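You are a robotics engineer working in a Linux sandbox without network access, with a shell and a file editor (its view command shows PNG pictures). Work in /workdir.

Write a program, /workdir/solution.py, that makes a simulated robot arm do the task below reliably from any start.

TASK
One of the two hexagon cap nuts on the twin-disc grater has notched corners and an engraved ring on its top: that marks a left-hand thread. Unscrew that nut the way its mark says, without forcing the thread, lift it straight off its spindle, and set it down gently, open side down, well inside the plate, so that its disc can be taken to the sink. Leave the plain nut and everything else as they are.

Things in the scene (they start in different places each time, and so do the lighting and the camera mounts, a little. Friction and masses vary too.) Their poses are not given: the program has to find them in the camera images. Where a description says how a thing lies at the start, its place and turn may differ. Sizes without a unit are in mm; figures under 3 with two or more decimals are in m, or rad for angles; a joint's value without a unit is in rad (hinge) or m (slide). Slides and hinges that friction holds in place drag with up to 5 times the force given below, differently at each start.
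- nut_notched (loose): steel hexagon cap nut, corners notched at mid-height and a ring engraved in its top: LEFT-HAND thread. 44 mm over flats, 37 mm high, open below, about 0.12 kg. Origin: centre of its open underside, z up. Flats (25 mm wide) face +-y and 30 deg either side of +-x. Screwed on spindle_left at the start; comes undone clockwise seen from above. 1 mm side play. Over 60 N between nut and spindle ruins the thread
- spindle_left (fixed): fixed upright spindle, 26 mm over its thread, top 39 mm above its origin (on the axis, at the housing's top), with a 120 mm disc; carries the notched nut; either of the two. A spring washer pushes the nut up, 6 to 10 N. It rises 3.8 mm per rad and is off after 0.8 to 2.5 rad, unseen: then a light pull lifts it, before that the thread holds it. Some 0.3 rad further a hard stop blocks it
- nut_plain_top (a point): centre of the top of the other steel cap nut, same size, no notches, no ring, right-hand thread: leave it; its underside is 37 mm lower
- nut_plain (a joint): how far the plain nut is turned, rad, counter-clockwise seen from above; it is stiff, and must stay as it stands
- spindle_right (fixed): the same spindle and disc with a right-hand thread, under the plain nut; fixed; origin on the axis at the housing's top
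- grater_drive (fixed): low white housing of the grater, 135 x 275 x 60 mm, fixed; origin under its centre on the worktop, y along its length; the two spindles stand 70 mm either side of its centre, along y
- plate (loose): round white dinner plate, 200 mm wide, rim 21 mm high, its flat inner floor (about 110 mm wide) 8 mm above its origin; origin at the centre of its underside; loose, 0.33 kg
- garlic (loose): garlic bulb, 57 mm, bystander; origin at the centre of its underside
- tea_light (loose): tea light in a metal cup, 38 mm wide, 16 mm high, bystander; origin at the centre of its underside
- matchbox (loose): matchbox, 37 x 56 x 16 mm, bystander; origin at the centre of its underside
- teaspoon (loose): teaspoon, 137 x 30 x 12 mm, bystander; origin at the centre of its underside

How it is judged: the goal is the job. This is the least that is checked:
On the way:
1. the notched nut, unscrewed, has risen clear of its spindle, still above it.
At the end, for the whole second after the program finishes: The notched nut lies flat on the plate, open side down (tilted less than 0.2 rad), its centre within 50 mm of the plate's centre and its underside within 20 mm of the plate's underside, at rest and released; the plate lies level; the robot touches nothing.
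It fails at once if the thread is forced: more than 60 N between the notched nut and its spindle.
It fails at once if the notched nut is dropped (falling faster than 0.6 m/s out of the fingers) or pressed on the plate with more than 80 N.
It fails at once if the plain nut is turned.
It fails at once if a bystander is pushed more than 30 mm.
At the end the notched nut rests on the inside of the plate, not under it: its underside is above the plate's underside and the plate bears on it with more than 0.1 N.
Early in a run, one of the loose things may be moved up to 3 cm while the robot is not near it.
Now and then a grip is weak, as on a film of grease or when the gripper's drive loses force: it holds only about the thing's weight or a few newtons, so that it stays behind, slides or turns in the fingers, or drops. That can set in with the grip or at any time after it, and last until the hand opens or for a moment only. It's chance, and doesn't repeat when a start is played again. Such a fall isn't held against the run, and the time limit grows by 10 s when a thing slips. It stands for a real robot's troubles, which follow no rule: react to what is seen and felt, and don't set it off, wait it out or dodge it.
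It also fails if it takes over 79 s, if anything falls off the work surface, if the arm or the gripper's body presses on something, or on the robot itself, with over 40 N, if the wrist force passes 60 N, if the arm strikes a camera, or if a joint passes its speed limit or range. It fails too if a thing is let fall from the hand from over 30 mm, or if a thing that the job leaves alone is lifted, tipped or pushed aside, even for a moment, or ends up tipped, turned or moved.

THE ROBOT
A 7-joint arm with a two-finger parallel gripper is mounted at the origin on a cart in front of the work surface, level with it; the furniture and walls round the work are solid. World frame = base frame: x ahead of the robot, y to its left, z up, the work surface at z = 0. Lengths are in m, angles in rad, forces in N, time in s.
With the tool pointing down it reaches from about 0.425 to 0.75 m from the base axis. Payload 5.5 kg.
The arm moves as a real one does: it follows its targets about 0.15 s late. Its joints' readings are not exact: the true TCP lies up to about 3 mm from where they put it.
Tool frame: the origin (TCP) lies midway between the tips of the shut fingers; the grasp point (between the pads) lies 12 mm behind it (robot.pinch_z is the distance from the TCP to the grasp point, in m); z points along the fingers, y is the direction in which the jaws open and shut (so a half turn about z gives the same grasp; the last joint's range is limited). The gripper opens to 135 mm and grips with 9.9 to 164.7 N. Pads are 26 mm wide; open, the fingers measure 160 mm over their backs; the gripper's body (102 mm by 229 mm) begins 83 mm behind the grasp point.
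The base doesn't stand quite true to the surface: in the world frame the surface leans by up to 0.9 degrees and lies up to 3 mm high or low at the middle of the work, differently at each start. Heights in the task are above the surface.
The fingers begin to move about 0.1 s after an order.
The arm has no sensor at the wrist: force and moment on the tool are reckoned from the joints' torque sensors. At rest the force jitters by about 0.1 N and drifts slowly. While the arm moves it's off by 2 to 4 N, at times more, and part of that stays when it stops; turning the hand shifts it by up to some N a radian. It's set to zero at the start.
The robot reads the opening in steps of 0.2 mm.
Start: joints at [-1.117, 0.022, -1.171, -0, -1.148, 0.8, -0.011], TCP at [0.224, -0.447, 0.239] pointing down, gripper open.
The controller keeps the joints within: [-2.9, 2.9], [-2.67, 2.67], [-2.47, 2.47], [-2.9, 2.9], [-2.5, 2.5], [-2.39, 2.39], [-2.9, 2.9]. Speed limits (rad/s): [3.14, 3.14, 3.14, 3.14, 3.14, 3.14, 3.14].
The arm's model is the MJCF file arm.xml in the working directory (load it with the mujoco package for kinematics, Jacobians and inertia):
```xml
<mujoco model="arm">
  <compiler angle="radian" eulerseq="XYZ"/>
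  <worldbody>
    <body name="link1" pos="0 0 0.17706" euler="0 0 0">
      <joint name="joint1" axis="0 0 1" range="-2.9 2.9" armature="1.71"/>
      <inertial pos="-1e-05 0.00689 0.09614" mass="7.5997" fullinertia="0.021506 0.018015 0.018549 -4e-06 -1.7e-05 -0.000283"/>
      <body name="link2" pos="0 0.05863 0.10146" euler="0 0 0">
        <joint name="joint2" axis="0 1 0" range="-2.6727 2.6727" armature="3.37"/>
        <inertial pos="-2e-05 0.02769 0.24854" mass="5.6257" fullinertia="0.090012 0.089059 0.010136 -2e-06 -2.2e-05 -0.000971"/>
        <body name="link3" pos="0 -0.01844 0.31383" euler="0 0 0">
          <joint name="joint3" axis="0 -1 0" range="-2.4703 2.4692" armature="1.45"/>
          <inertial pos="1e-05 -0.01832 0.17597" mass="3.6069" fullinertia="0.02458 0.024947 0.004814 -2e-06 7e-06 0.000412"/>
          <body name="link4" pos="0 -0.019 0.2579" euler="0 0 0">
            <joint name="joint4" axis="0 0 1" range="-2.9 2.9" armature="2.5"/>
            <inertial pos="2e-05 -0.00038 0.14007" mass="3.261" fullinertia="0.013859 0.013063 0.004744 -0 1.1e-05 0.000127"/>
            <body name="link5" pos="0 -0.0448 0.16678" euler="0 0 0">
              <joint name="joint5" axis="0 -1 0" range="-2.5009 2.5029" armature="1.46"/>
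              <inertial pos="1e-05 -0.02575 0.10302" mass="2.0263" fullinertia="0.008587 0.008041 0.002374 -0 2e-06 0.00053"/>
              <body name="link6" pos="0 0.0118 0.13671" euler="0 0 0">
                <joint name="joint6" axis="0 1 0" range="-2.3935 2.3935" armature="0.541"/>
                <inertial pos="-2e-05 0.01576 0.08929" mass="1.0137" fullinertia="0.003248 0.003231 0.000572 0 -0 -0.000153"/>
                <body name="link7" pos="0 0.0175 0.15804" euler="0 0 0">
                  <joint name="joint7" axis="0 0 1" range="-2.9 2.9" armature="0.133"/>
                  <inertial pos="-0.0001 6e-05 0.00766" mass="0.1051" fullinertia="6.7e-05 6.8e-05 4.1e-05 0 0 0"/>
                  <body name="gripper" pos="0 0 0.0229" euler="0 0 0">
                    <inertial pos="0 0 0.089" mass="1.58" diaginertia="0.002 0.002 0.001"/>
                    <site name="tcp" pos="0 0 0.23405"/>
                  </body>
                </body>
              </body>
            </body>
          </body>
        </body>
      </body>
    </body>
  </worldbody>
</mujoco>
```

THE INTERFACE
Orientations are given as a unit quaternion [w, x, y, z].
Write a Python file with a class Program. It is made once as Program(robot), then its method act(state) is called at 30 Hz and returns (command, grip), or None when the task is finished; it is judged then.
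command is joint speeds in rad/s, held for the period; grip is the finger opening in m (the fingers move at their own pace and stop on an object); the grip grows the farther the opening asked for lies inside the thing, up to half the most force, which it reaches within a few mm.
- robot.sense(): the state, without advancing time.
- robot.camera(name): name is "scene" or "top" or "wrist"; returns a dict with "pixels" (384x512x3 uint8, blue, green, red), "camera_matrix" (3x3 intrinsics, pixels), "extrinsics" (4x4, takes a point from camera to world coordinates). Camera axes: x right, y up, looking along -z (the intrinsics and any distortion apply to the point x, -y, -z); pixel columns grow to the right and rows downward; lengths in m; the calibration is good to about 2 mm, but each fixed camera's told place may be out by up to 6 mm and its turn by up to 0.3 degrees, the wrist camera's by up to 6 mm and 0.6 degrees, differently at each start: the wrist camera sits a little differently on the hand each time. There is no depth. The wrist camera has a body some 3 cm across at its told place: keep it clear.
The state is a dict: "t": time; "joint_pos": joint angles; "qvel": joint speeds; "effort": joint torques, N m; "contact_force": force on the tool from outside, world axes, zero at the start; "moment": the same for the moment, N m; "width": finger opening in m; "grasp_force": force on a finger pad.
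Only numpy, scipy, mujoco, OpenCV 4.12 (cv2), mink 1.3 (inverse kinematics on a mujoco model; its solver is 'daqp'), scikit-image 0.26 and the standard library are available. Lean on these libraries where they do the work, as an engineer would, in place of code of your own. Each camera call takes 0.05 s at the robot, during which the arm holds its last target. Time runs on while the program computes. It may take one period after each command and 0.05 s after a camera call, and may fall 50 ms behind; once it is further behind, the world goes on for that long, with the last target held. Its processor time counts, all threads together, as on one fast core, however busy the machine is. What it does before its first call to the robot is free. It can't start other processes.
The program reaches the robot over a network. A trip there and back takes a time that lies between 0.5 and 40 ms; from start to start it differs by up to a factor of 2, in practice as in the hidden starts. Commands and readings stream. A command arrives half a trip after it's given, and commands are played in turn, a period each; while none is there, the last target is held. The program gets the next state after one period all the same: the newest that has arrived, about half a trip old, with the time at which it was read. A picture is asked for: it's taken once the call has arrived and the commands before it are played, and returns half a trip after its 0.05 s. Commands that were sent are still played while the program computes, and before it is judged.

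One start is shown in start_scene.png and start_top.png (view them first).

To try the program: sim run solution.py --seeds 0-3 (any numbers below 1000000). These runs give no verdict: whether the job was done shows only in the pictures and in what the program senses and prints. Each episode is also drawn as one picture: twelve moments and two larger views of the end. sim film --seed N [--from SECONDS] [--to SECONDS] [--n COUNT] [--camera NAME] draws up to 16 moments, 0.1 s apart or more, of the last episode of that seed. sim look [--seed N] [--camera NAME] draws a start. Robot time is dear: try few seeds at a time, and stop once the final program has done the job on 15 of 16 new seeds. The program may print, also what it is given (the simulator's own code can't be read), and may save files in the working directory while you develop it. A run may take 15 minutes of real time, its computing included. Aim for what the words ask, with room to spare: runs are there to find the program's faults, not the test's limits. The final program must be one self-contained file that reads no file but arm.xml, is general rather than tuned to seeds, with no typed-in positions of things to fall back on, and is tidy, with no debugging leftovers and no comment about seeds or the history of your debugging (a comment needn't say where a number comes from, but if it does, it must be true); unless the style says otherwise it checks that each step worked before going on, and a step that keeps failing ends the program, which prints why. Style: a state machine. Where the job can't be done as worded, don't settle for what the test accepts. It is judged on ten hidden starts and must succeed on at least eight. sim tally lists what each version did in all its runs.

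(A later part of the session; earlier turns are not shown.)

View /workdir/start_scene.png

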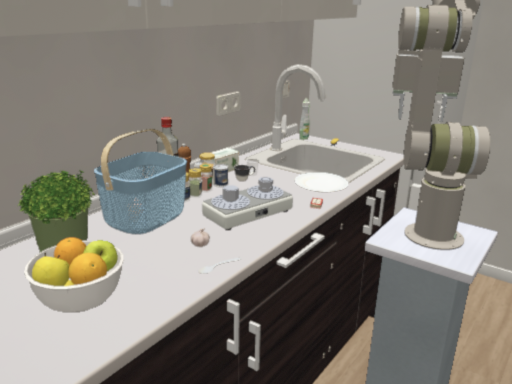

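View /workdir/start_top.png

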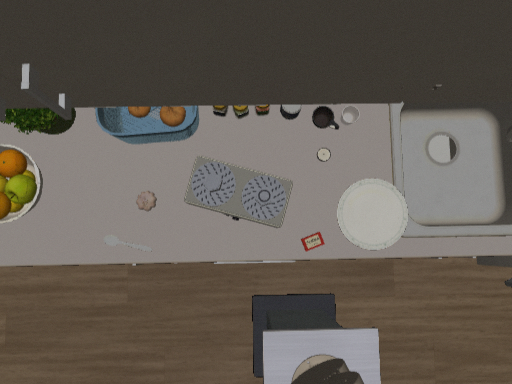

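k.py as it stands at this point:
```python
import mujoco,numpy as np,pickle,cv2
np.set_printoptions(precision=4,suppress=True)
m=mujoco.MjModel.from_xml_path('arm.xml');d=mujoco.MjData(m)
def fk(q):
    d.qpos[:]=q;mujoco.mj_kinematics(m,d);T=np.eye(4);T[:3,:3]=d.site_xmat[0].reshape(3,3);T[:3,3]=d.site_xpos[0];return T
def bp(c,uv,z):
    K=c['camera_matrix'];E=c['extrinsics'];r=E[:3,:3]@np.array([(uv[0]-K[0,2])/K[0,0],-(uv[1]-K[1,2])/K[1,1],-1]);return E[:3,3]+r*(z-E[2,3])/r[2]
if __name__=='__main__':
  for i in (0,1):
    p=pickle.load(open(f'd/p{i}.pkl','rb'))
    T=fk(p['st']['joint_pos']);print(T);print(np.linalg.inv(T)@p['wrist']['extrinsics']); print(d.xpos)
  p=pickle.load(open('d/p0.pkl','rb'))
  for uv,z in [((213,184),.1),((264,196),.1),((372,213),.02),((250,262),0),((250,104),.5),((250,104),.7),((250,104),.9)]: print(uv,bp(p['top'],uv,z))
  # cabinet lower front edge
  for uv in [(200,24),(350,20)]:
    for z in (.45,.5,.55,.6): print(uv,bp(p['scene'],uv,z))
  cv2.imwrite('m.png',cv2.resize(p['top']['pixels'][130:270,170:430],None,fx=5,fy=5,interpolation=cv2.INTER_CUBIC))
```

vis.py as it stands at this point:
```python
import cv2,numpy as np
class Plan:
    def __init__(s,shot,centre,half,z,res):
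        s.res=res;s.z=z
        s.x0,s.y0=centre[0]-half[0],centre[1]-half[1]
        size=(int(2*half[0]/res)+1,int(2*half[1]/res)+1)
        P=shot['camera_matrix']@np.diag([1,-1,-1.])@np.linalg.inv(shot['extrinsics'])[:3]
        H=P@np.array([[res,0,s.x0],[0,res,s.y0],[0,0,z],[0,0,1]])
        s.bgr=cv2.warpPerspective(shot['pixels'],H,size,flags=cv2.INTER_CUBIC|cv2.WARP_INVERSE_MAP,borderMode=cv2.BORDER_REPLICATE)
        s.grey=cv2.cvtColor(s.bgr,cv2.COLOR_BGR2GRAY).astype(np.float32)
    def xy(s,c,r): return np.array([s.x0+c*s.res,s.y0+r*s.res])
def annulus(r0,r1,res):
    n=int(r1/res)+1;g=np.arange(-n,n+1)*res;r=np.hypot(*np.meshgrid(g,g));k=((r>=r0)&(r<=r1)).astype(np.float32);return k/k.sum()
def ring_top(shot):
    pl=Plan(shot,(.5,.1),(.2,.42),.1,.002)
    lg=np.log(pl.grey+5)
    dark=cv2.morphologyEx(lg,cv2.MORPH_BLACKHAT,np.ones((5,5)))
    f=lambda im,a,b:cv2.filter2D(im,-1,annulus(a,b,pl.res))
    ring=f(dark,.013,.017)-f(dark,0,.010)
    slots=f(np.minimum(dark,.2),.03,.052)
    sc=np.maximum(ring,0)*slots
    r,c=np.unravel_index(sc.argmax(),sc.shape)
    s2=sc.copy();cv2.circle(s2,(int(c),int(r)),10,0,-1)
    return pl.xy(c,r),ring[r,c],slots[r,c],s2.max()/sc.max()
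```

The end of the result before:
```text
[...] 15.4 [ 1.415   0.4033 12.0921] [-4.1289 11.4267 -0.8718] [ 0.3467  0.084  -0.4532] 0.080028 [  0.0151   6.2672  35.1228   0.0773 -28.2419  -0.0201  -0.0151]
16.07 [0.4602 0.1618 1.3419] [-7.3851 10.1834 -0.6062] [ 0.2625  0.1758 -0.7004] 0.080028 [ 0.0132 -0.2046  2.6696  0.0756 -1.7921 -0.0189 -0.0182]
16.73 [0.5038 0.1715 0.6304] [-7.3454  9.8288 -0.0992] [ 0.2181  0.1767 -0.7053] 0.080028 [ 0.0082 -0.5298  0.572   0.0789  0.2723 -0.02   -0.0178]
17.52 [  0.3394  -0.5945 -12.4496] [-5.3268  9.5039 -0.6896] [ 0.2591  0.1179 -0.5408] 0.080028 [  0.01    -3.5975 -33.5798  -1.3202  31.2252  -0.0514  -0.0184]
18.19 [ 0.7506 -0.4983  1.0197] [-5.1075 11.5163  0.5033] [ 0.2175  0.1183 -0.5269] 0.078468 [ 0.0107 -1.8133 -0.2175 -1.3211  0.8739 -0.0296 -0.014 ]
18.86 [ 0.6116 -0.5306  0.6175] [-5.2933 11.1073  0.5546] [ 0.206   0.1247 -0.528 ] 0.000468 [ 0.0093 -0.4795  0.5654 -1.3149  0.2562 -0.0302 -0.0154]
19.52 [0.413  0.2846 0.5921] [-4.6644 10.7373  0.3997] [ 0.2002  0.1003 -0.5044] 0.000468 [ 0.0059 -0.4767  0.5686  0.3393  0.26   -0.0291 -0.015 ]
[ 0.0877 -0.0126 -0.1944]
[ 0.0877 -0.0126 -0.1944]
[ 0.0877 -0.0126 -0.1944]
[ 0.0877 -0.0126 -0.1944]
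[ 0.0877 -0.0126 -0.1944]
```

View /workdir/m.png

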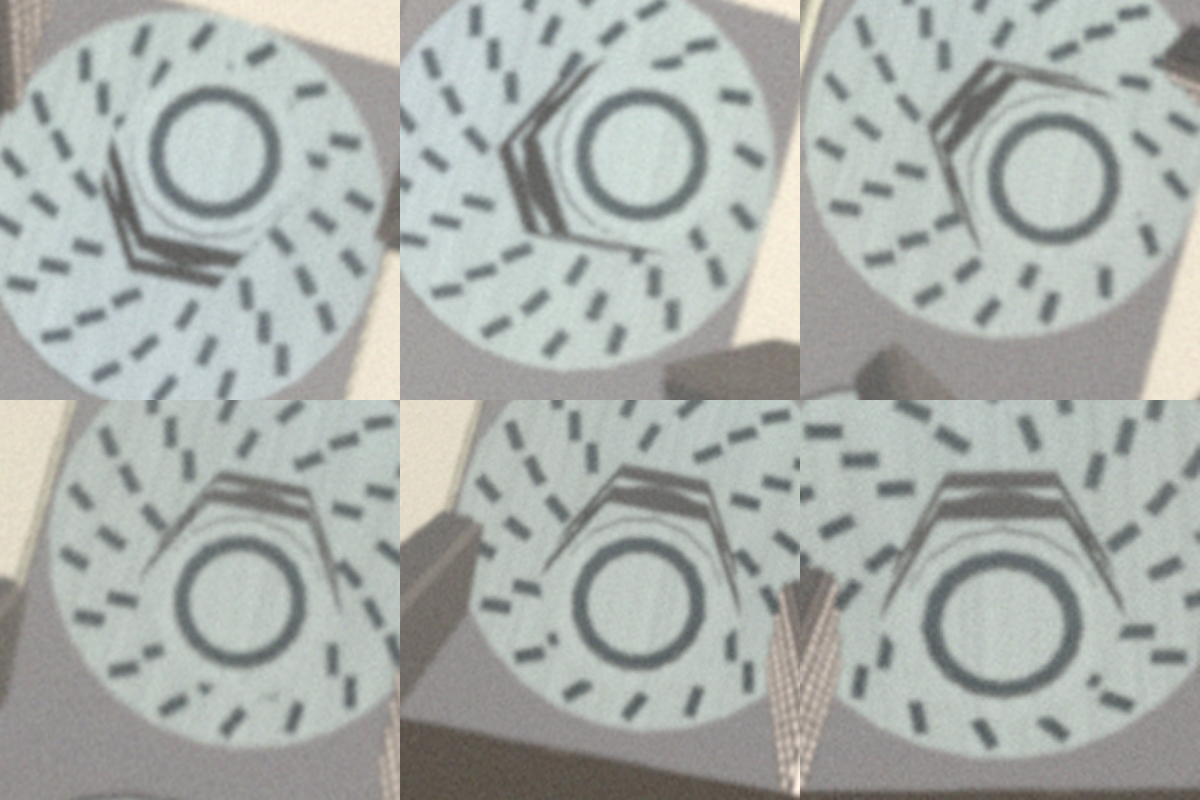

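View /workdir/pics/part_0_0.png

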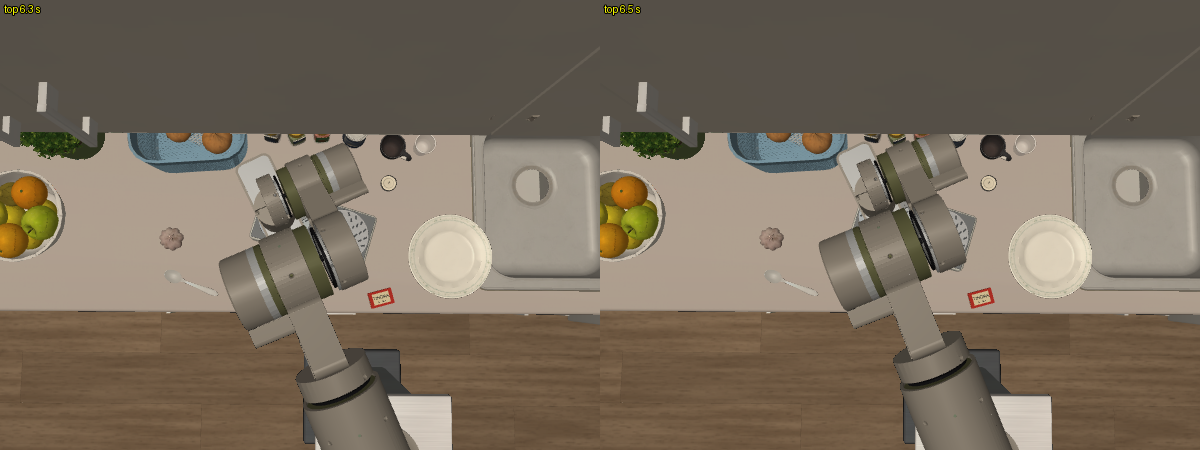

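```bash
cd /workdir; cat > k4.py <<'E'
from k import *;from vis import *
L,S=pickle.load(open('d/e2.pkl','rb'))
for l in L[200:440:6]:
    print(round(l['t'],2),round(l['joint_pos'][6],2),l['contact_force'].round(1),l['moment'].round(2),l['effort'].round(2))
p=pickle.load(open('d/p0.pkl','rb'))
cv2.imwrite('m.png',np.hstack([cv2.resize(p['scene']['pixels'][110:250,90:250],None,fx=5,fy=5,interpolation=cv2.INTER_CUBIC),cv2.resize(p['top']['pixels'][60:200,80:240],None,fx=5,fy=5,interpolation=cv2.INTER_CUBIC)]))
E
python k4.py
```

View /workdir/m.png

```text
6.9 1.49 [0.6 2.  0.2] [ 0.08 -0.03 -0.06] [-12.4  -15.84  58.46  -5.85   9.66  -2.8   -0.99]
7.1 1.49 [0.9 1.9 0.4] [ 0.1  -0.04 -0.08] [-12.36 -15.37  58.28  -5.93   9.54  -4.07  -1.02]
7.3 1.49 [0.8 1.9 0.4] [ 0.1  -0.04 -0.07] [-12.29 -15.3   58.3   -6.22   9.52  -5.28  -1.01]
7.5 1.49 [-0.1  2.1  0.2] [ 0.08  0.02 -0.01] [-12.61 -15.18  58.79  -6.45   9.73  -4.47  -0.97]
7.7 1.49 [0.1 2.  0.2] [ 0.06 -0.   -0.  ] [-12.58 -15.    58.77  -6.63   9.73  -4.59  -0.93]
7.9 1.49 [0.1 2.  0.2] [ 0.08 -0.   -0.02] [-12.53 -14.6   58.79  -6.91   9.71  -4.57  -0.94]
8.1 1.49 [0.1 2.  0.3] [ 0.08 -0.02 -0.01] [-12.57 -14.31  58.71  -7.05   9.63  -4.58  -0.94]
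8.3 1.49 [0.1 2.  0.3] [ 0.07  0.   -0.02] [-12.57 -13.88  58.76  -7.3    9.64  -4.65  -0.95]
8.5 1.49 [0.2 2.  0.3] [ 0.08 -0.   -0.01] [-12.6  -13.54  58.79  -7.46   9.59  -4.64  -0.88]
8.82 1.49 [-0.   2.   0.4] [0.09 0.   0.01] [-12.57 -13.28  58.75  -7.59   9.59  -4.63  -0.92]
9.03 1.47 [ 0.1  1.5 -0.3] [ 0.03 -0.01 -0.02] [-12.26 -13.27  59.22  -7.62   9.55  -4.6   -1.35]
9.22 1.36 [1.  1.6 1.1] [ 0.14 -0.02 -0.11] [-12.16 -12.56  58.3   -7.69   9.17  -4.5   -1.9 ]
9.43 1.12 [ 0.7  1.8 -0.8] [-0.01 -0.05 -0.12] [-12.2  -13.61  59.27  -7.58   9.36  -4.46  -1.95]
9.62 0.82 [2.6 4.  1.6] [ 0.22  0.03 -0.38] [-13.   -12.43  57.57  -8.29   8.58  -4.05  -1.71]
9.82 0.6 [1.1 4.6 1.1] [ 0.18  0.05 -0.33] [-13.5  -12.75  58.15  -8.52   8.94  -4.35  -1.24]
10.03 0.5 [ 0.6  4.5 -0.5] [ 0.09 -0.05 -0.35] [-13.56 -13.28  59.02  -8.54   9.22  -4.47  -1.09]
10.22 0.49 [ 1.4  4.3 -0.3] [ 0.08 -0.07 -0.37] [-13.25 -12.98  58.92  -8.5    8.64  -4.25  -1.26]
10.43 0.49 [ 1.5  4.3 -0.1] [ 0.08 -0.05 -0.38] [-13.27 -12.41  59.03  -8.72   8.44  -4.24  -1.35]
10.62 0.49 [ 1.5  4.3 -0.2] [ 0.1  -0.03 -0.38] [-13.29 -12.06  59.16  -8.92   8.17  -4.31  -1.26]
10.95 0.49 [ 1.5  4.3 -0.2] [ 0.08 -0.03 -0.37] [-13.32 -11.6   59.51  -9.26   7.82  -4.3   -1.37]
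11.15 0.43 [ 2.4  4.4 -1. ] [ 0.07 -0.12 -0.43] [-13.2  -11.81  59.57  -9.28   7.5   -4.07  -2.07]
11.35 0.25 [ 3.   5.6 -0.9] [ 0.1  -0.12 -0.52] [-13.63 -11.76  59.35  -9.64   7.17  -3.91  -2.32]
11.55 -0.03 [3.1 7.7 0.2] [ 0.18 -0.04 -0.65] [-14.7  -11.32  58.65 -10.23   6.96  -3.91  -2.24]
11.75 -0.3 [ 1.4  9.3 -1.9] [ 0.26 -0.21 -0.71] [-15.66 -12.29  60.01 -10.72   7.49  -3.89  -1.8 ]
11.95 -0.47 [ 0.9  7.8 -0.9] [ 0.2  -0.09 -0.55] [-15.1  -11.69  59.72 -10.41   7.62  -4.23  -1.27]
12.15 -0.51 [ 0.9  7.5 -0.3] [ 0.16 -0.05 -0.53] [-15.01 -11.16  59.62 -10.47   7.46  -4.25  -1.38]
12.35 -0.51 [ 0.8  7.6 -0.2] [ 0.17 -0.03 -0.55] [-15.11 -10.68  59.73 -10.72   7.29  -4.34  -1.45]
12.55 -0.51 [ 0.7  7.7 -0.1] [ 0.17 -0.01 -0.55] [-15.12 -10.27  59.9  -10.93   7.02  -4.37  -1.51]
12.88 -0.51 [ 0.7  7.8 -0.1] [ 0.16 -0.02 -0.55] [-15.13  -9.66  60.11 -11.27   6.71  -4.41  -1.51]
13.07 -0.53 [0.5 7.8 0.1] [ 0.15  0.   -0.56] [-15.24  -9.15  60.23 -11.4    6.5   -4.45  -1.92]
13.28 -0.64 [0.4 9.7 0.6] [ 0.2   0.04 -0.67] [-16.17  -8.85  59.88 -12.04   6.28  -4.4   -2.42]
13.47 -0.88 [-0.3 11.6  1.4] [ 0.18  0.08 -0.67] [-17.29  -8.47  59.61 -12.58   6.3   -4.43  -2.39]
13.68 -1.18 [-2.1 10.9  0. ] [ 0.24  0.05 -0.56] [-17.37  -9.04  60.67 -12.48   6.96  -4.8   -1.83]
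13.88 -1.4 [-3.5 12.4 -2. ] [ 0.45  0.04 -0.5 ] [-18.35 -10.03  61.92 -13.39   7.48  -4.85  -1.38]
14.07 -1.5 [-4.8 11.9 -1.1] [ 0.35  0.1  -0.51] [-18.18  -9.33  61.85 -13.18   7.71  -5.33  -1.3 ]
14.28 -1.51 [-4.6 11.9 -0.9] [ 0.36  0.1  -0.48] [-18.22  -8.97  61.91 -13.42   7.37  -5.26  -1.39]
14.47 -1.51 [-5.2 11.7 -0.6] [ 0.32  0.14 -0.52] [-18.15 -13.09  61.67 -13.59   7.27  -5.36  -1.41]
14.68 -1.51 [-4.6 12.  -1.1] [ 0.34  0.11 -0.5 ] [-18.4  -16.12  59.86 -13.86   6.95  -5.36  -1.36]
15.0 -1.51 [-4.6 12.  -1. ] [ 0.36  0.1  -0.51] [-18.37 -16.8   57.57 -14.12   7.29  -5.33  -1.45]
15.2 -1.51 [-4.1 12.  -0.1] [ 0.4   0.05 -0.46] [-18.32 -32.61  23.4  -14.36  11.01  -5.25  -1.38]
```

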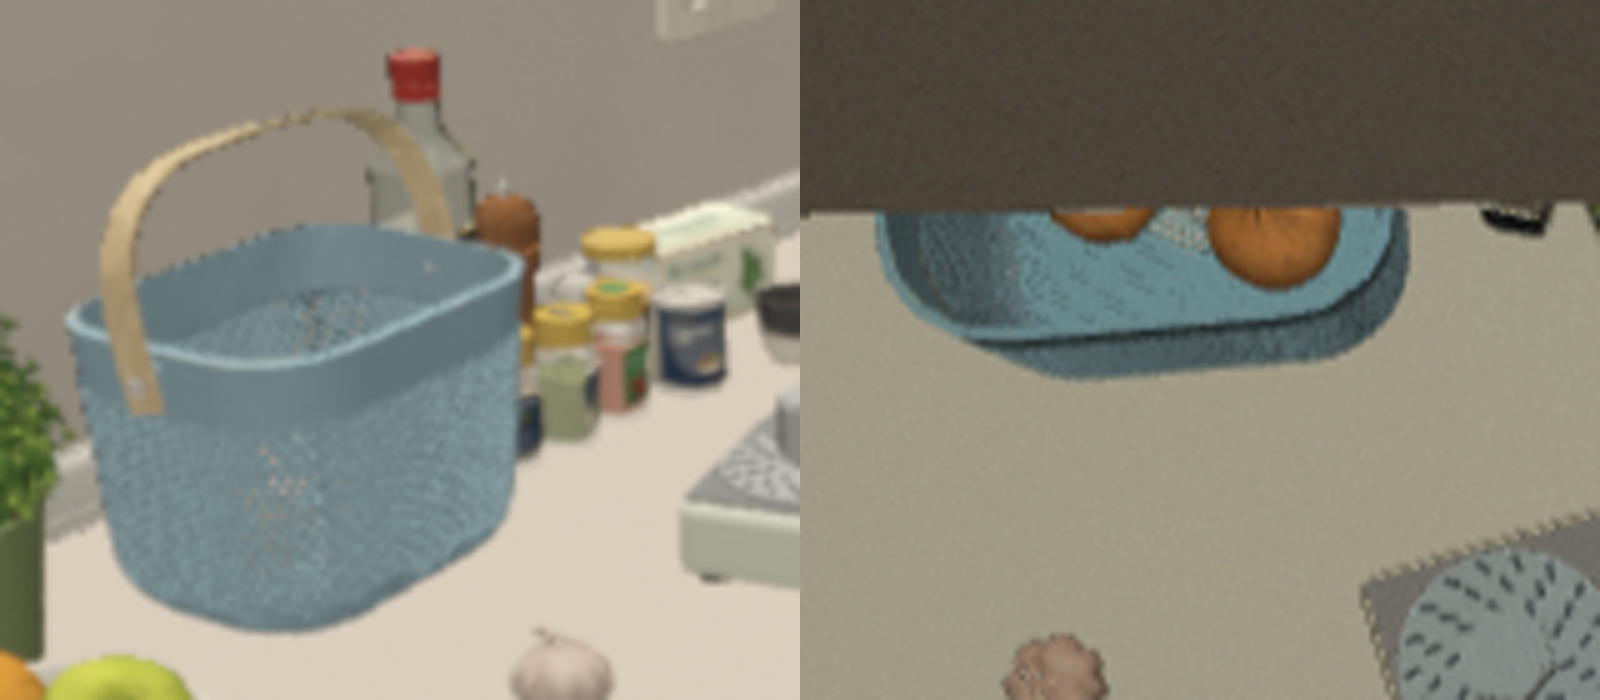

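```bash
cd /workdir; cat > k2.py <<'E'
from k import *
p=pickle.load(open('d/p0.pkl','rb'))
def ray(c,uv):
    K=c['camera_matrix'];E=c['extrinsics'];return E[:3,3],E[:3,:3]@np.array([(uv[0]-K[0,2])/K[0,0],-(uv[1]-K[1,2])/K[1,1],-1])
f=lambda u,v:(80+(u-800)/5,60+v/5)
o,a=ray(p['top'],f(1000,338));_,b=ray(p['top'],f(1300,315));n=np.cross(a,b)
for uv in [(370,345),(440,312),(490,287)]:
    o2,r=ray(p['scene'],(90+uv[0]/5,110+uv[1]/5));print(o2+r*(n@(o-o2))/(n@r))
for uv in [(880,230),(1000,338),(1300,315),(1370,280),(1395,230)]:print(bp(p['top'],f(*uv),.15))
E
python k2.py
```

```text
[0.6625 0.496  0.169 ]
[0.6657 0.4356 0.1708]
[0.6679 0.39   0.1732]
[0.72 0.58 0.15]
[0.6649 0.5208 0.15  ]
[0.6738 0.3729 0.15  ]
[0.6906 0.3382 0.15  ]
[0.7155 0.3255 0.15  ]
```

```bash
cd /workdir; for s in $(seq 130 199); do f=$(sim look --seed $s --camera top | awk '{print $2}'); mv $f looks/t$s.png; done
cat > k5.py <<'E'
from k import *;from vis import *
p=pickle.load(open('d/p0.pkl','rb'))['top'];ref=p['pixels'].copy()
def prep(im):
    g=np.log(cv2.cvtColor(im,cv2.COLOR_BGR2GRAY).astype(np.float32)+10);return cv2.GaussianBlur(g,(0,0),1)-cv2.GaussianBlur(g,(0,0),6)
R=prep(ref);out=[];reg=[]
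pts=[(150,115),(328,112),(450,140),(25,180),(440,215),(250,108)]
for i in range(100,200):
    im=cv2.imread(f'looks/t{i}.png');G=prep(im);A=[];B=[]
    Gp=cv2.copyMakeBorder(G,60,60,60,60,0)
    for u,v in pts:
        t=R[v-(12 if v<120 else 20):v+20,u-22:u+22];dv=(12 if v<120 else 20)
        r=cv2.matchTemplate(Gp[v+60-dv-30:v+60+50,u+60-52:u+60+52],t,cv2.TM_CCOEFF_NORMED);l=cv2.minMaxLoc(r)[3]
        A.append((u+l[0]-30,v+l[1]-30));B.append((u,v))
    M,_=cv2.estimateAffinePartial2D(np.float32(A),np.float32(B),ransacReprojThreshold=3)
    p['pixels']=cv2.warpAffine(im,M,(512,384),flags=cv2.INTER_CUBIC);out.append(ring_top(p)[0]);cv2.imwrite(f'looks/r{i}.png',p['pixels'])
out=np.array(out);o=np.argsort(-out[:,0]);print(out.min(0),out.max(0));print([(100+int(i),*out[i].round(3).tolist()) for i in o[:20]]);print([(100+int(i),*out[i].round(3).tolist()) for i in o[-6:]])
E
python k5.py
```

```text
[0.43  0.076] [0.612 0.43 ]
[(196, 0.612, 0.184), (156, 0.602, 0.216), (167, 0.6, 0.196), (148, 0.594, 0.242), (151, 0.59, 0.208), (176, 0.588, 0.078), (103, 0.574, 0.138), (188, 0.572, 0.29), (135, 0.57, 0.134), (130, 0.566, 0.104), (125, 0.564, 0.184), (138, 0.564, 0.2), (152, 0.558, 0.226), (143, 0.558, 0.234), (116, 0.558, 0.314), (121, 0.552, 0.076), (194, 0.552, 0.276), (175, 0.552, 0.38), (190, 0.552, 0.22), (136, 0.55, 0.206)]
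[(108, 0.448, 0.33), (181, 0.444, 0.228), (124, 0.442, 0.326), (137, 0.44, 0.188), (145, 0.438, 0.136), (102, 0.43, 0.188)]
```

```bash
cd /workdir; cat > probe2.py <<'E'
import numpy as np, pickle, os, uuid
class Program:
    def __init__(s, robot): s.r=robot
    def act(s, st):
        n=uuid.uuid4().hex[:6]; print(n)
        pickle.dump({c:s.r.camera(c) for c in ('top','scene')},open(f'd/c_{n}.pkl','wb'))
E
sim run probe2.py --seeds 196,156,167,148,188,116,175,194,102,176 | grep -A3 ran | grep -v peaks | grep -v printed | paste -s | sed 's/seed/\nseed/g'
cat > k6.py <<'E'
from k import *;from vis import *;import glob
def ray(c,uv):
    K=c['camera_matrix'];E=c['extrinsics'];return E[:3,3],E[:3,:3]@np.array([(uv[0]-K[0,2])/K[0,0],-(uv[1]-K[1,2])/K[1,1],-1])
def pr(c,X):
    v=c['camera_matrix']@np.diag([1,-1,-1.])@np.linalg.inv(c['extrinsics'])[:3]@np.r_[X,1];return v[:2]/v[2]
def edge(c,ys,w):
    g=cv2.GaussianBlur(c['pixels'].astype(np.float32),(0,0),1,sigmaY=.7);P=[]
    for y in ys:
        u,v=pr(c,[.625,y,.573]);u=int(u);v=int(v);a=max(v-w,1)
        col=g[a-1:v+w+1,u-3:u+4].mean(1);e=np.linalg.norm(col[2:]-col[:-2],axis=1);k=e.argmax()
        lo=max(k-1,0);P.append((u,a+(e[lo:k+2]*np.arange(len(e))[lo:k+2]).sum()/e[lo:k+2].sum()))
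    P=np.float32(P);vx,vy,x0,y0=cv2.fitLine(P,cv2.DIST_L1,0,.01,.01).ravel();return lambda u:(u,y0+(u-x0)*vy/vx)
for f in sorted(glob.glob('d/c_*'))+['d/p0.pkl','d/p1.pkl']:
    p=pickle.load(open(f,'rb'));t=edge(p['top'],np.linspace(-.05,.3,20),9);s=edge(p['scene'],np.linspace(0,.7,20),7)
    o,a=ray(p['top'],t(100));_,b=ray(p['top'],t(400));n=np.cross(a,b)
    o2,r=ray(p['scene'],s(pr(p['scene'],[.625,.2,.573])[0]));print(f,ring_top(p['top'])[0],o2+r*(n@(o-o2))/(n@r))
E
python k6.py
```

```text

seed 196: ran (1.42 s)	    e10bd7	
seed 156: ran (1.42 s)	    9f82ea	
seed 167: ran (1.43 s)	    22d8f3	
seed 148: ran (1.45 s)	    bac23e	
seed 188: ran (1.43 s)	    a4e762	
seed 116: ran (1.42 s)	    1faa7f	
seed 175: ran (1.43 s)	    8c2ef1	
seed 194: ran (1.44 s)	    c2eb68	
seed 102: ran (1.43 s)	    ada23b	
seed 176: ran (1.43 s)	    8ae12f
d/c_1faa7f.pkl [0.558 0.312] [0.617  0.2102 0.583 ]
d/c_22d8f3.pkl [0.602 0.18 ] [0.6143 0.2125 0.586 ]
d/c_8ae12f.pkl [0.596 0.068] [0.6219 0.2038 0.5815]
d/c_8c2ef1.pkl [0.556 0.364] [0.6165 0.21   0.5843]
d/c_9f82ea.pkl [0.606 0.2  ] [0.6197 0.2065 0.5813]
d/c_a4e762.pkl [0.574 0.276] [0.6249 0.1996 0.5825]
d/c_ada23b.pkl [0.438 0.18 ] [0.6277 0.1966 0.5713]
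d/c_bac23e.pkl [0.596 0.228] [0.6186 0.2078 0.5818]
d/c_c2eb68.pkl [0.548 0.258] [0.6126 0.2148 0.5842]
d/c_e10bd7.pkl [0.616 0.166] [0.623  0.2024 0.5781]
d/p0.pkl [0.544 0.142] [0.6251 0.1999 0.5738]
d/p1.pkl [0.566 0.234] [0.6248 0.1998 0.5777]
```

```bash
cd /workdir; cat > part_vision.py <<'E'
# ---------------------------------------------------------------- vision

def heading(angle):
    return np.array([np.cos(angle), np.sin(angle), 0.0])


class PlanView:
    """A picture redrawn as a map of the level plane through `centre`; columns along x, rows along y."""

    def __init__(self, shot, centre, half_size, cell):
        self.cell, self.z = cell, centre[2]
        self.eye = shot["extrinsics"][:3, 3]
        self.corner = np.asarray(centre[:2]) - half_size
        size = tuple(int(n) + 1 for n in 2 * np.broadcast_to(half_size, 2) / cell)
        project = shot["camera_matrix"] @ np.diag([1, -1, -1]) @ np.linalg.inv(shot["extrinsics"])[:3]
        plane = np.array([[cell, 0, self.corner[0]], [0, cell, self.corner[1]], [0, 0, self.z], [0, 0, 1]])
        grey = cv2.cvtColor(shot["pixels"].astype(np.float32), cv2.COLOR_BGR2GRAY)
        self.image = cv2.warpPerspective(np.log(grey + 5), project @ plane, size, borderMode=cv2.BORDER_REPLICATE,
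                                         flags=cv2.INTER_LINEAR | cv2.WARP_INVERSE_MAP)

    def band(self, inner, outer, pattern=np.ones_like):
        """Averaging kernel over an annulus, weighted by a function of the bearing."""
        n = int(outer / self.cell) + 1
        y, x = np.mgrid[-n:n + 1, -n:n + 1] * self.cell
        inside = (np.hypot(x, y) >= inner) & (np.hypot(x, y) <= outer)
        return (inside * pattern(np.arctan2(y, x)) / inside.sum()).astype(np.float32)

    def band_mean(self, image, *band):
        return cv2.filter2D(image, -1, self.band(*band))

    def peak(self, score):
        """Place and value of a score map's maximum."""
        _, value, _, cell = cv2.minMaxLoc(score)
        return np.append(self.corner + np.array(cell) * self.cell, self.z), value

    def sample(self, image, points):
        """Values of a map where the camera sees the given 3D points."""
        rays = points - self.eye
        xy = self.eye[:2] + rays[..., :2] * ((self.z - self.eye[2]) / rays[..., 2:])
        cells = (xy - self.corner) / self.cell
        return ndimage.map_coordinates(image, [cells[..., 1], cells[..., 0]], order=1, mode="nearest")

    def gradient(self, blur):
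        return [ndimage.gaussian_filter(self.image, blur, order=order) for order in ((0, 1), (1, 0))]


def find_marked_nut(shot):
    """Top centre of the nut that has a dark ring on it and a slotted disc round it, or None."""
    view = PlanView(shot, (*WORK_CENTRE, DISC_TOP + NUT_HEIGHT), WORK_HALF_SIZE, 0.002)
    dark = cv2.morphologyEx(view.image, cv2.MORPH_BLACKHAT, np.ones((5, 5)))
    ring = view.band_mean(dark, RING_RADIUS - 0.002, RING_RADIUS + 0.002) - view.band_mean(dark, 0, 0.010)
    slotted = view.band_mean(np.minimum(dark, 0.2), 0.030, 0.052)
    for quadrant in range(4):
        side = view.band_mean(np.minimum(dark, 0.2), 0.030, 0.052, lambda a: 4 * ((a // (np.pi / 2)) % 4 == quadrant))
        slotted = np.minimum(slotted, side)
    place, contrast = view.peak(ring * np.clip(slotted / 0.05, 0, 1) ** 2)
    return place if contrast > 0.15 else None


def find_ring(shot, guess, reach):
    """Centre of the engraved ring within `reach` of `guess`, its height from its apparent size, or None."""
    view = PlanView(shot, guess, reach + 0.022, 0.0005 if reach < 0.03 else 0.001)
    groove = view.band_mean(view.image, RING_RADIUS - 0.001, RING_RADIUS + 0.001)
    beside = np.minimum(view.band_mean(view.image, 0, 0.011), view.band_mean(view.image, 0.0175, 0.020))
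    centre, _ = view.peak(beside - groove)
    spokes = np.array([heading(a) for a in np.linspace(0, 2 * np.pi, 48, endpoint=False)])
    radius = RING_RADIUS
    for _ in range(3):
        radii = radius + np.linspace(-0.0036, 0.0036, 25)
        profile = view.sample(view.image, centre + spokes[:, None] * radii[:, None])
        depth = np.minimum(profile[:, :5].max(1), profile[:, -5:].max(1)) - profile.min(1)
        weight = np.maximum((profile.min(1) + 0.6 * depth)[:, None] - profile, 1e-9)
        points = (centre + spokes * (weight @ radii / weight.sum(1))[:, None])[:, :2]
        fit = optimize.least_squares(lambda c: np.hypot(*(points - c[:2]).T) - c[2], [*centre[:2], radius],
                                     loss="soft_l1", f_scale=0.0002)
        centre[:2], radius = fit.x[:2], fit.x[2]
    on_circle = (np.abs(fit.fun) < 0.0006) & (depth > 0.12)
    if on_circle.mean() < 0.8 or abs(radius / RING_RADIUS - 1) > 0.15:
        return None
    return view.eye + (centre - view.eye) * RING_RADIUS / radius


def find_flats(shot, top):
    """Bearing of one of the nut's flats: the turn at which level edges run straight across the flats in view."""
    view = PlanView(shot, top, 0.05, 0.0005)
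    gx, gy = view.gradient(1.0)
    towards = np.arctan2(*(view.eye - top)[1::-1])
    bearings = towards + np.radians(np.arange(-90, 90, 1.5))
    normal = np.array([heading(a) for a in bearings])[:, None, None]
    along = np.cross([0, 0, 1], normal) * np.linspace(-0.010, 0.010, 11)[:, None]
    below = np.linspace(0, NUT_HEIGHT + 0.003, 28)[:, None, None] * [0, 0, 1]
    points = top + normal * NUT_FLATS / 2 + along - below
    across = view.sample(gx, points) * normal[..., 0] + view.sample(gy, points) * normal[..., 1]
    energy = ((across.mean(2) ** 2).sum(1) * np.cos(bearings - towards)).reshape(3, -1).sum(0)
    weight = np.maximum(energy - 0.75 * energy.max(), 0)
    return np.angle(weight @ np.exp(6j * bearings[:len(weight)])) / 6


def find_plate(shot, guess, half_size):
    """Centre of the plate's rim near `guess`: where edges line up on a circle of its size. None if there is none."""
    view = PlanView(shot, (*guess[:2], PLATE_RIM), np.asarray(half_size) + PLATE_RADIUS, 0.002)
    gx, gy = view.gradient(1.0)
    strength = gx * gx + gy * gy + 0.006 ** 2
    rim = (PLATE_RADIUS - 0.003, PLATE_RADIUS + 0.003)
    score = (view.band_mean((gx * gx - gy * gy) / strength, *rim, lambda a: np.cos(2 * a))
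             + view.band_mean(2 * gx * gy / strength, *rim, lambda a: np.sin(2 * a)))
    edge = int(PLATE_RADIUS / view.cell)
    score[:edge] = score[-edge:] = score[:, :edge] = score[:, -edge:] = 0
    place, share = view.peak(score)
    return place if share > 0.25 else None

E
cat > tv.py <<'E'
from k import *;import glob,time
from scipy import ndimage,optimize
WORK_CENTRE=(.53,.05);WORK_HALF_SIZE=np.array([.2,.45]);DISC_TOP=.064;NUT_HEIGHT=.037;RING_RADIUS=.0145;NUT_FLATS=.044;PLATE_RIM=.021;PLATE_RADIUS=.1
exec(open('part_vision.py').read())
pk=PlanView.peak;last=[]
def peak(s,sc):
    r=pk(s,sc);s2=sc.copy();cv2.circle(s2,cv2.minMaxLoc(sc)[3],10,0,-1);last[:]=[round(r[1],2),round(float(s2.max()),2)];return r
PlanView.peak=peak
p=pickle.load(open('d/p0.pkl','rb'))['top'];A=[]
for i in range(100,200):
    p['pixels']=cv2.imread(f'looks/t{i}.png');a=find_marked_nut(p);la=list(last);b=find_plate(p,WORK_CENTRE,WORK_HALF_SIZE);A.append([*a,*la,*b,*last])
A=np.array(A);print(A.min(0),A.max(0),sep='\n')
L,S=pickle.load(open('d/e2.pkl','rb'))
print(find_plate(S[0],WORK_CENTRE,WORK_HALF_SIZE),last,find_plate(S[2],(.45,-.12),.05),last)
for s in [s for s in S if s['name']=='wrist'][1:]:
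    t=time.time();r=find_ring(s,(.544,.142,.101),.02);t1=time.time()
    print(r, r is not None and np.degrees(find_flats(s,r)),t1-t,time.time()-t1)
E
python tv.py
```

```text
[ 0.404  0.054  0.101  0.24   0.04   0.4   -0.4    0.021  0.48   0.37 ]
[ 0.586  0.412  0.101  0.45   0.21   0.592 -0.028  0.021  0.87   0.49 ]
[ 0.462 -0.142  0.021] [0.86, 0.34] [ 0.496 -0.164  0.021] [0.86, 0.34]
[0.5473 0.131  0.1052] -18.235202080019707 0.03230547904968262 0.010361909866333008
[0.5536 0.1309 0.1049] -18.037889637659458 0.026994705200195312 0.009191274642944336
[0.5569 0.1362 0.105 ] -18.4338107662852 0.02448582649230957 0.009043455123901367
[0.5543 0.1417 0.1052] -18.39377026028269 0.024579286575317383 0.009221315383911133
[0.5541 0.1414 0.1064] -18.628995555892878 0.027278900146484375 0.011564493179321289
None False 0.02703571319580078 2.6226043701171875e-06
```

```bash
cd /workdir; cat >> tv.py <<'E'
o=np.argsort(A[:,8])[:8];print(o+100);print(A[o][:,5:]);o2=np.argsort(A[:,6])[:4];print(o2+100,A[o2][:,5:])
cv2.imwrite('m.png',np.vstack([np.hstack([cv2.imread(f'looks/t{100+i}.png') for i in oo[:3]]) for oo in (o,o2)]))
E
python tv.py | tail -14
```

View /workdir/m.png

```text
None False 0.02514958381652832 2.1457672119140625e-06
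[101 121 145 136 132 177 191 143]
[[ 0.592 -0.4    0.021  0.48   0.47 ]
 [ 0.49  -0.118  0.021  0.49   0.46 ]
 [ 0.484 -0.132  0.021  0.5    0.48 ]
 [ 0.468 -0.136  0.021  0.51   0.48 ]
 [ 0.468 -0.13   0.021  0.52   0.45 ]
 [ 0.432 -0.14   0.021  0.52   0.47 ]
 [ 0.454 -0.11   0.021  0.53   0.48 ]
 [ 0.472 -0.148  0.021  0.54   0.42 ]]
[101 111 125 159] [[ 0.592 -0.4    0.021  0.48   0.47 ]
 [ 0.478 -0.174  0.021  0.85   0.39 ]
 [ 0.43  -0.17   0.021  0.75   0.41 ]
 [ 0.474 -0.168  0.021  0.59   0.41 ]]
```

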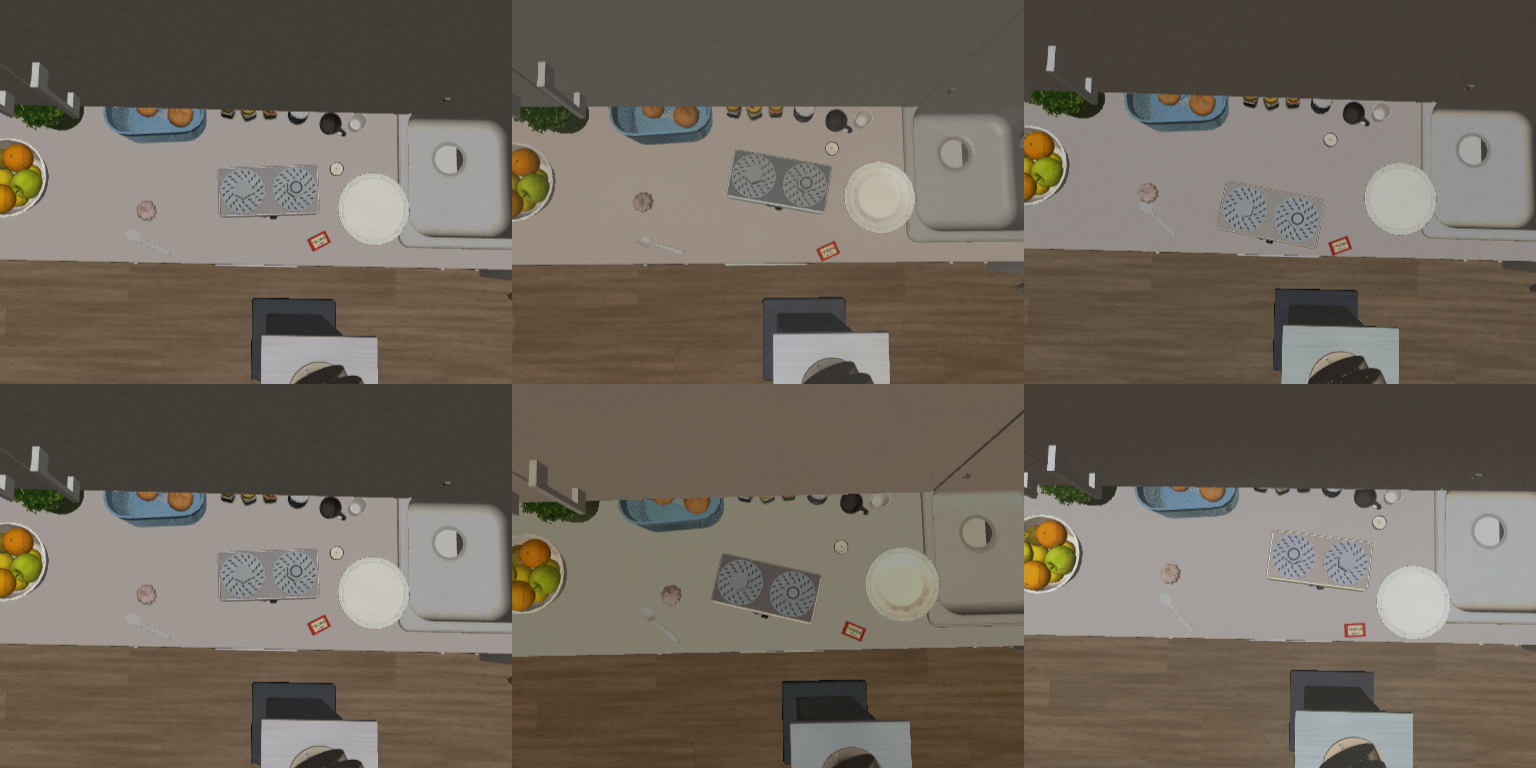

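```bash
cd /workdir; python - <<'E'
s=open('part_vision.py').read()
i=s.index('def find_plate')
s=s[:i]+'''def find_plate(shot, guess, half_size):
    """Centre of the plate near `guess`: a circle of its size, bright side inwards. None if there is none."""
    view = PlanView(shot, (*guess[:2], PLATE_RIM), np.asarray(half_size) + PLATE_RADIUS, 0.002)
    gx, gy = view.gradient(1.0)
    strength = np.sqrt(gx * gx + gy * gy + 0.01 ** 2)
    rims = [(r - 0.0015, r + 0.0015) for r in PLATE_RADIUS + np.array([-0.003, 0, 0.003])]
    score = np.max([-view.band_mean(gx / strength, *rim, np.cos) - view.band_mean(gy / strength, *rim, np.sin)
                    for rim in rims], axis=0)
    edge = int(PLATE_RADIUS / view.cell)
    score[:edge] = score[-edge:] = score[:, :edge] = score[:, -edge:] = 0
    place, share = view.peak(score)
    return place if share > 0.3 else None

'''
open('part_vision.py','w').write(s)
E
sed -i 's/^p=pickle/import sys;PLATE_RADIUS=float(sys.argv[1])\np=pickle/' tv.py; for r in .1 .097; do python tv.py $r | sed -n '1,3p;10,14p'; done
cat > k7.py <<'E'
exec(open('k6.py').read().split('for f in sorted')[0])
ims=[]
for f in sorted(glob.glob('d/c_*'))[:6]:
    p=pickle.load(open(f,'rb'));c=p['scene'];im=cv2.resize(c['pixels'],None,fx=5,fy=5,interpolation=cv2.INTER_CUBIC)
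    for z,col in ((.16,(0,0,255)),(.18,(0,255,0))):
      for uv in (.38,.44,.5):
        cv2.circle(im,tuple((pr(c,[.664,uv,z])*5+2).astype(int)),2,col,-1)
    u,v=(pr(c,[.664,.44,.17])*5).astype(int);ims.append(im[v-150:v+150,u-250:u+250])
cv2.imwrite('m.png',np.vstack([np.hstack(ims[:3]),np.hstack(ims[3:])]))
E
python k7.py
```

View /workdir/m.png

```text
[ 0.404  0.054  0.101  0.24   0.04   0.4   -0.174  0.021  0.87   0.32 ]
[ 0.586  0.412  0.101  0.45   0.21   0.546 -0.028  0.021  0.97   0.54 ]
[ 0.462 -0.142  0.021] [0.95, 0.36] [ 0.496 -0.162  0.021] [0.95, 0.36]
[101 121 116 106 155 152 181 190]
[[ 0.458 -0.128  0.021  0.87   0.52 ]
 [ 0.488 -0.114  0.021  0.9    0.49 ]
 [ 0.45  -0.134  0.021  0.92   0.49 ]
 [ 0.442 -0.104  0.021  0.93   0.45 ]
[ 0.404  0.054  0.101  0.24   0.04   0.399 -0.173  0.021  0.91   0.33 ]
[ 0.586  0.412  0.101  0.45   0.21   0.545 -0.027  0.021  0.97   0.55 ]
[ 0.463 -0.143  0.021] [0.96, 0.35] [ 0.495 -0.163  0.021] [0.96, 0.35]
[145 101 142 121 163 190 193 177]
[[ 0.485 -0.135  0.021  0.91   0.5  ]
 [ 0.457 -0.127  0.021  0.93   0.52 ]
 [ 0.421 -0.109  0.021  0.93   0.5  ]
 [ 0.489 -0.113  0.021  0.93   0.49 ]
```

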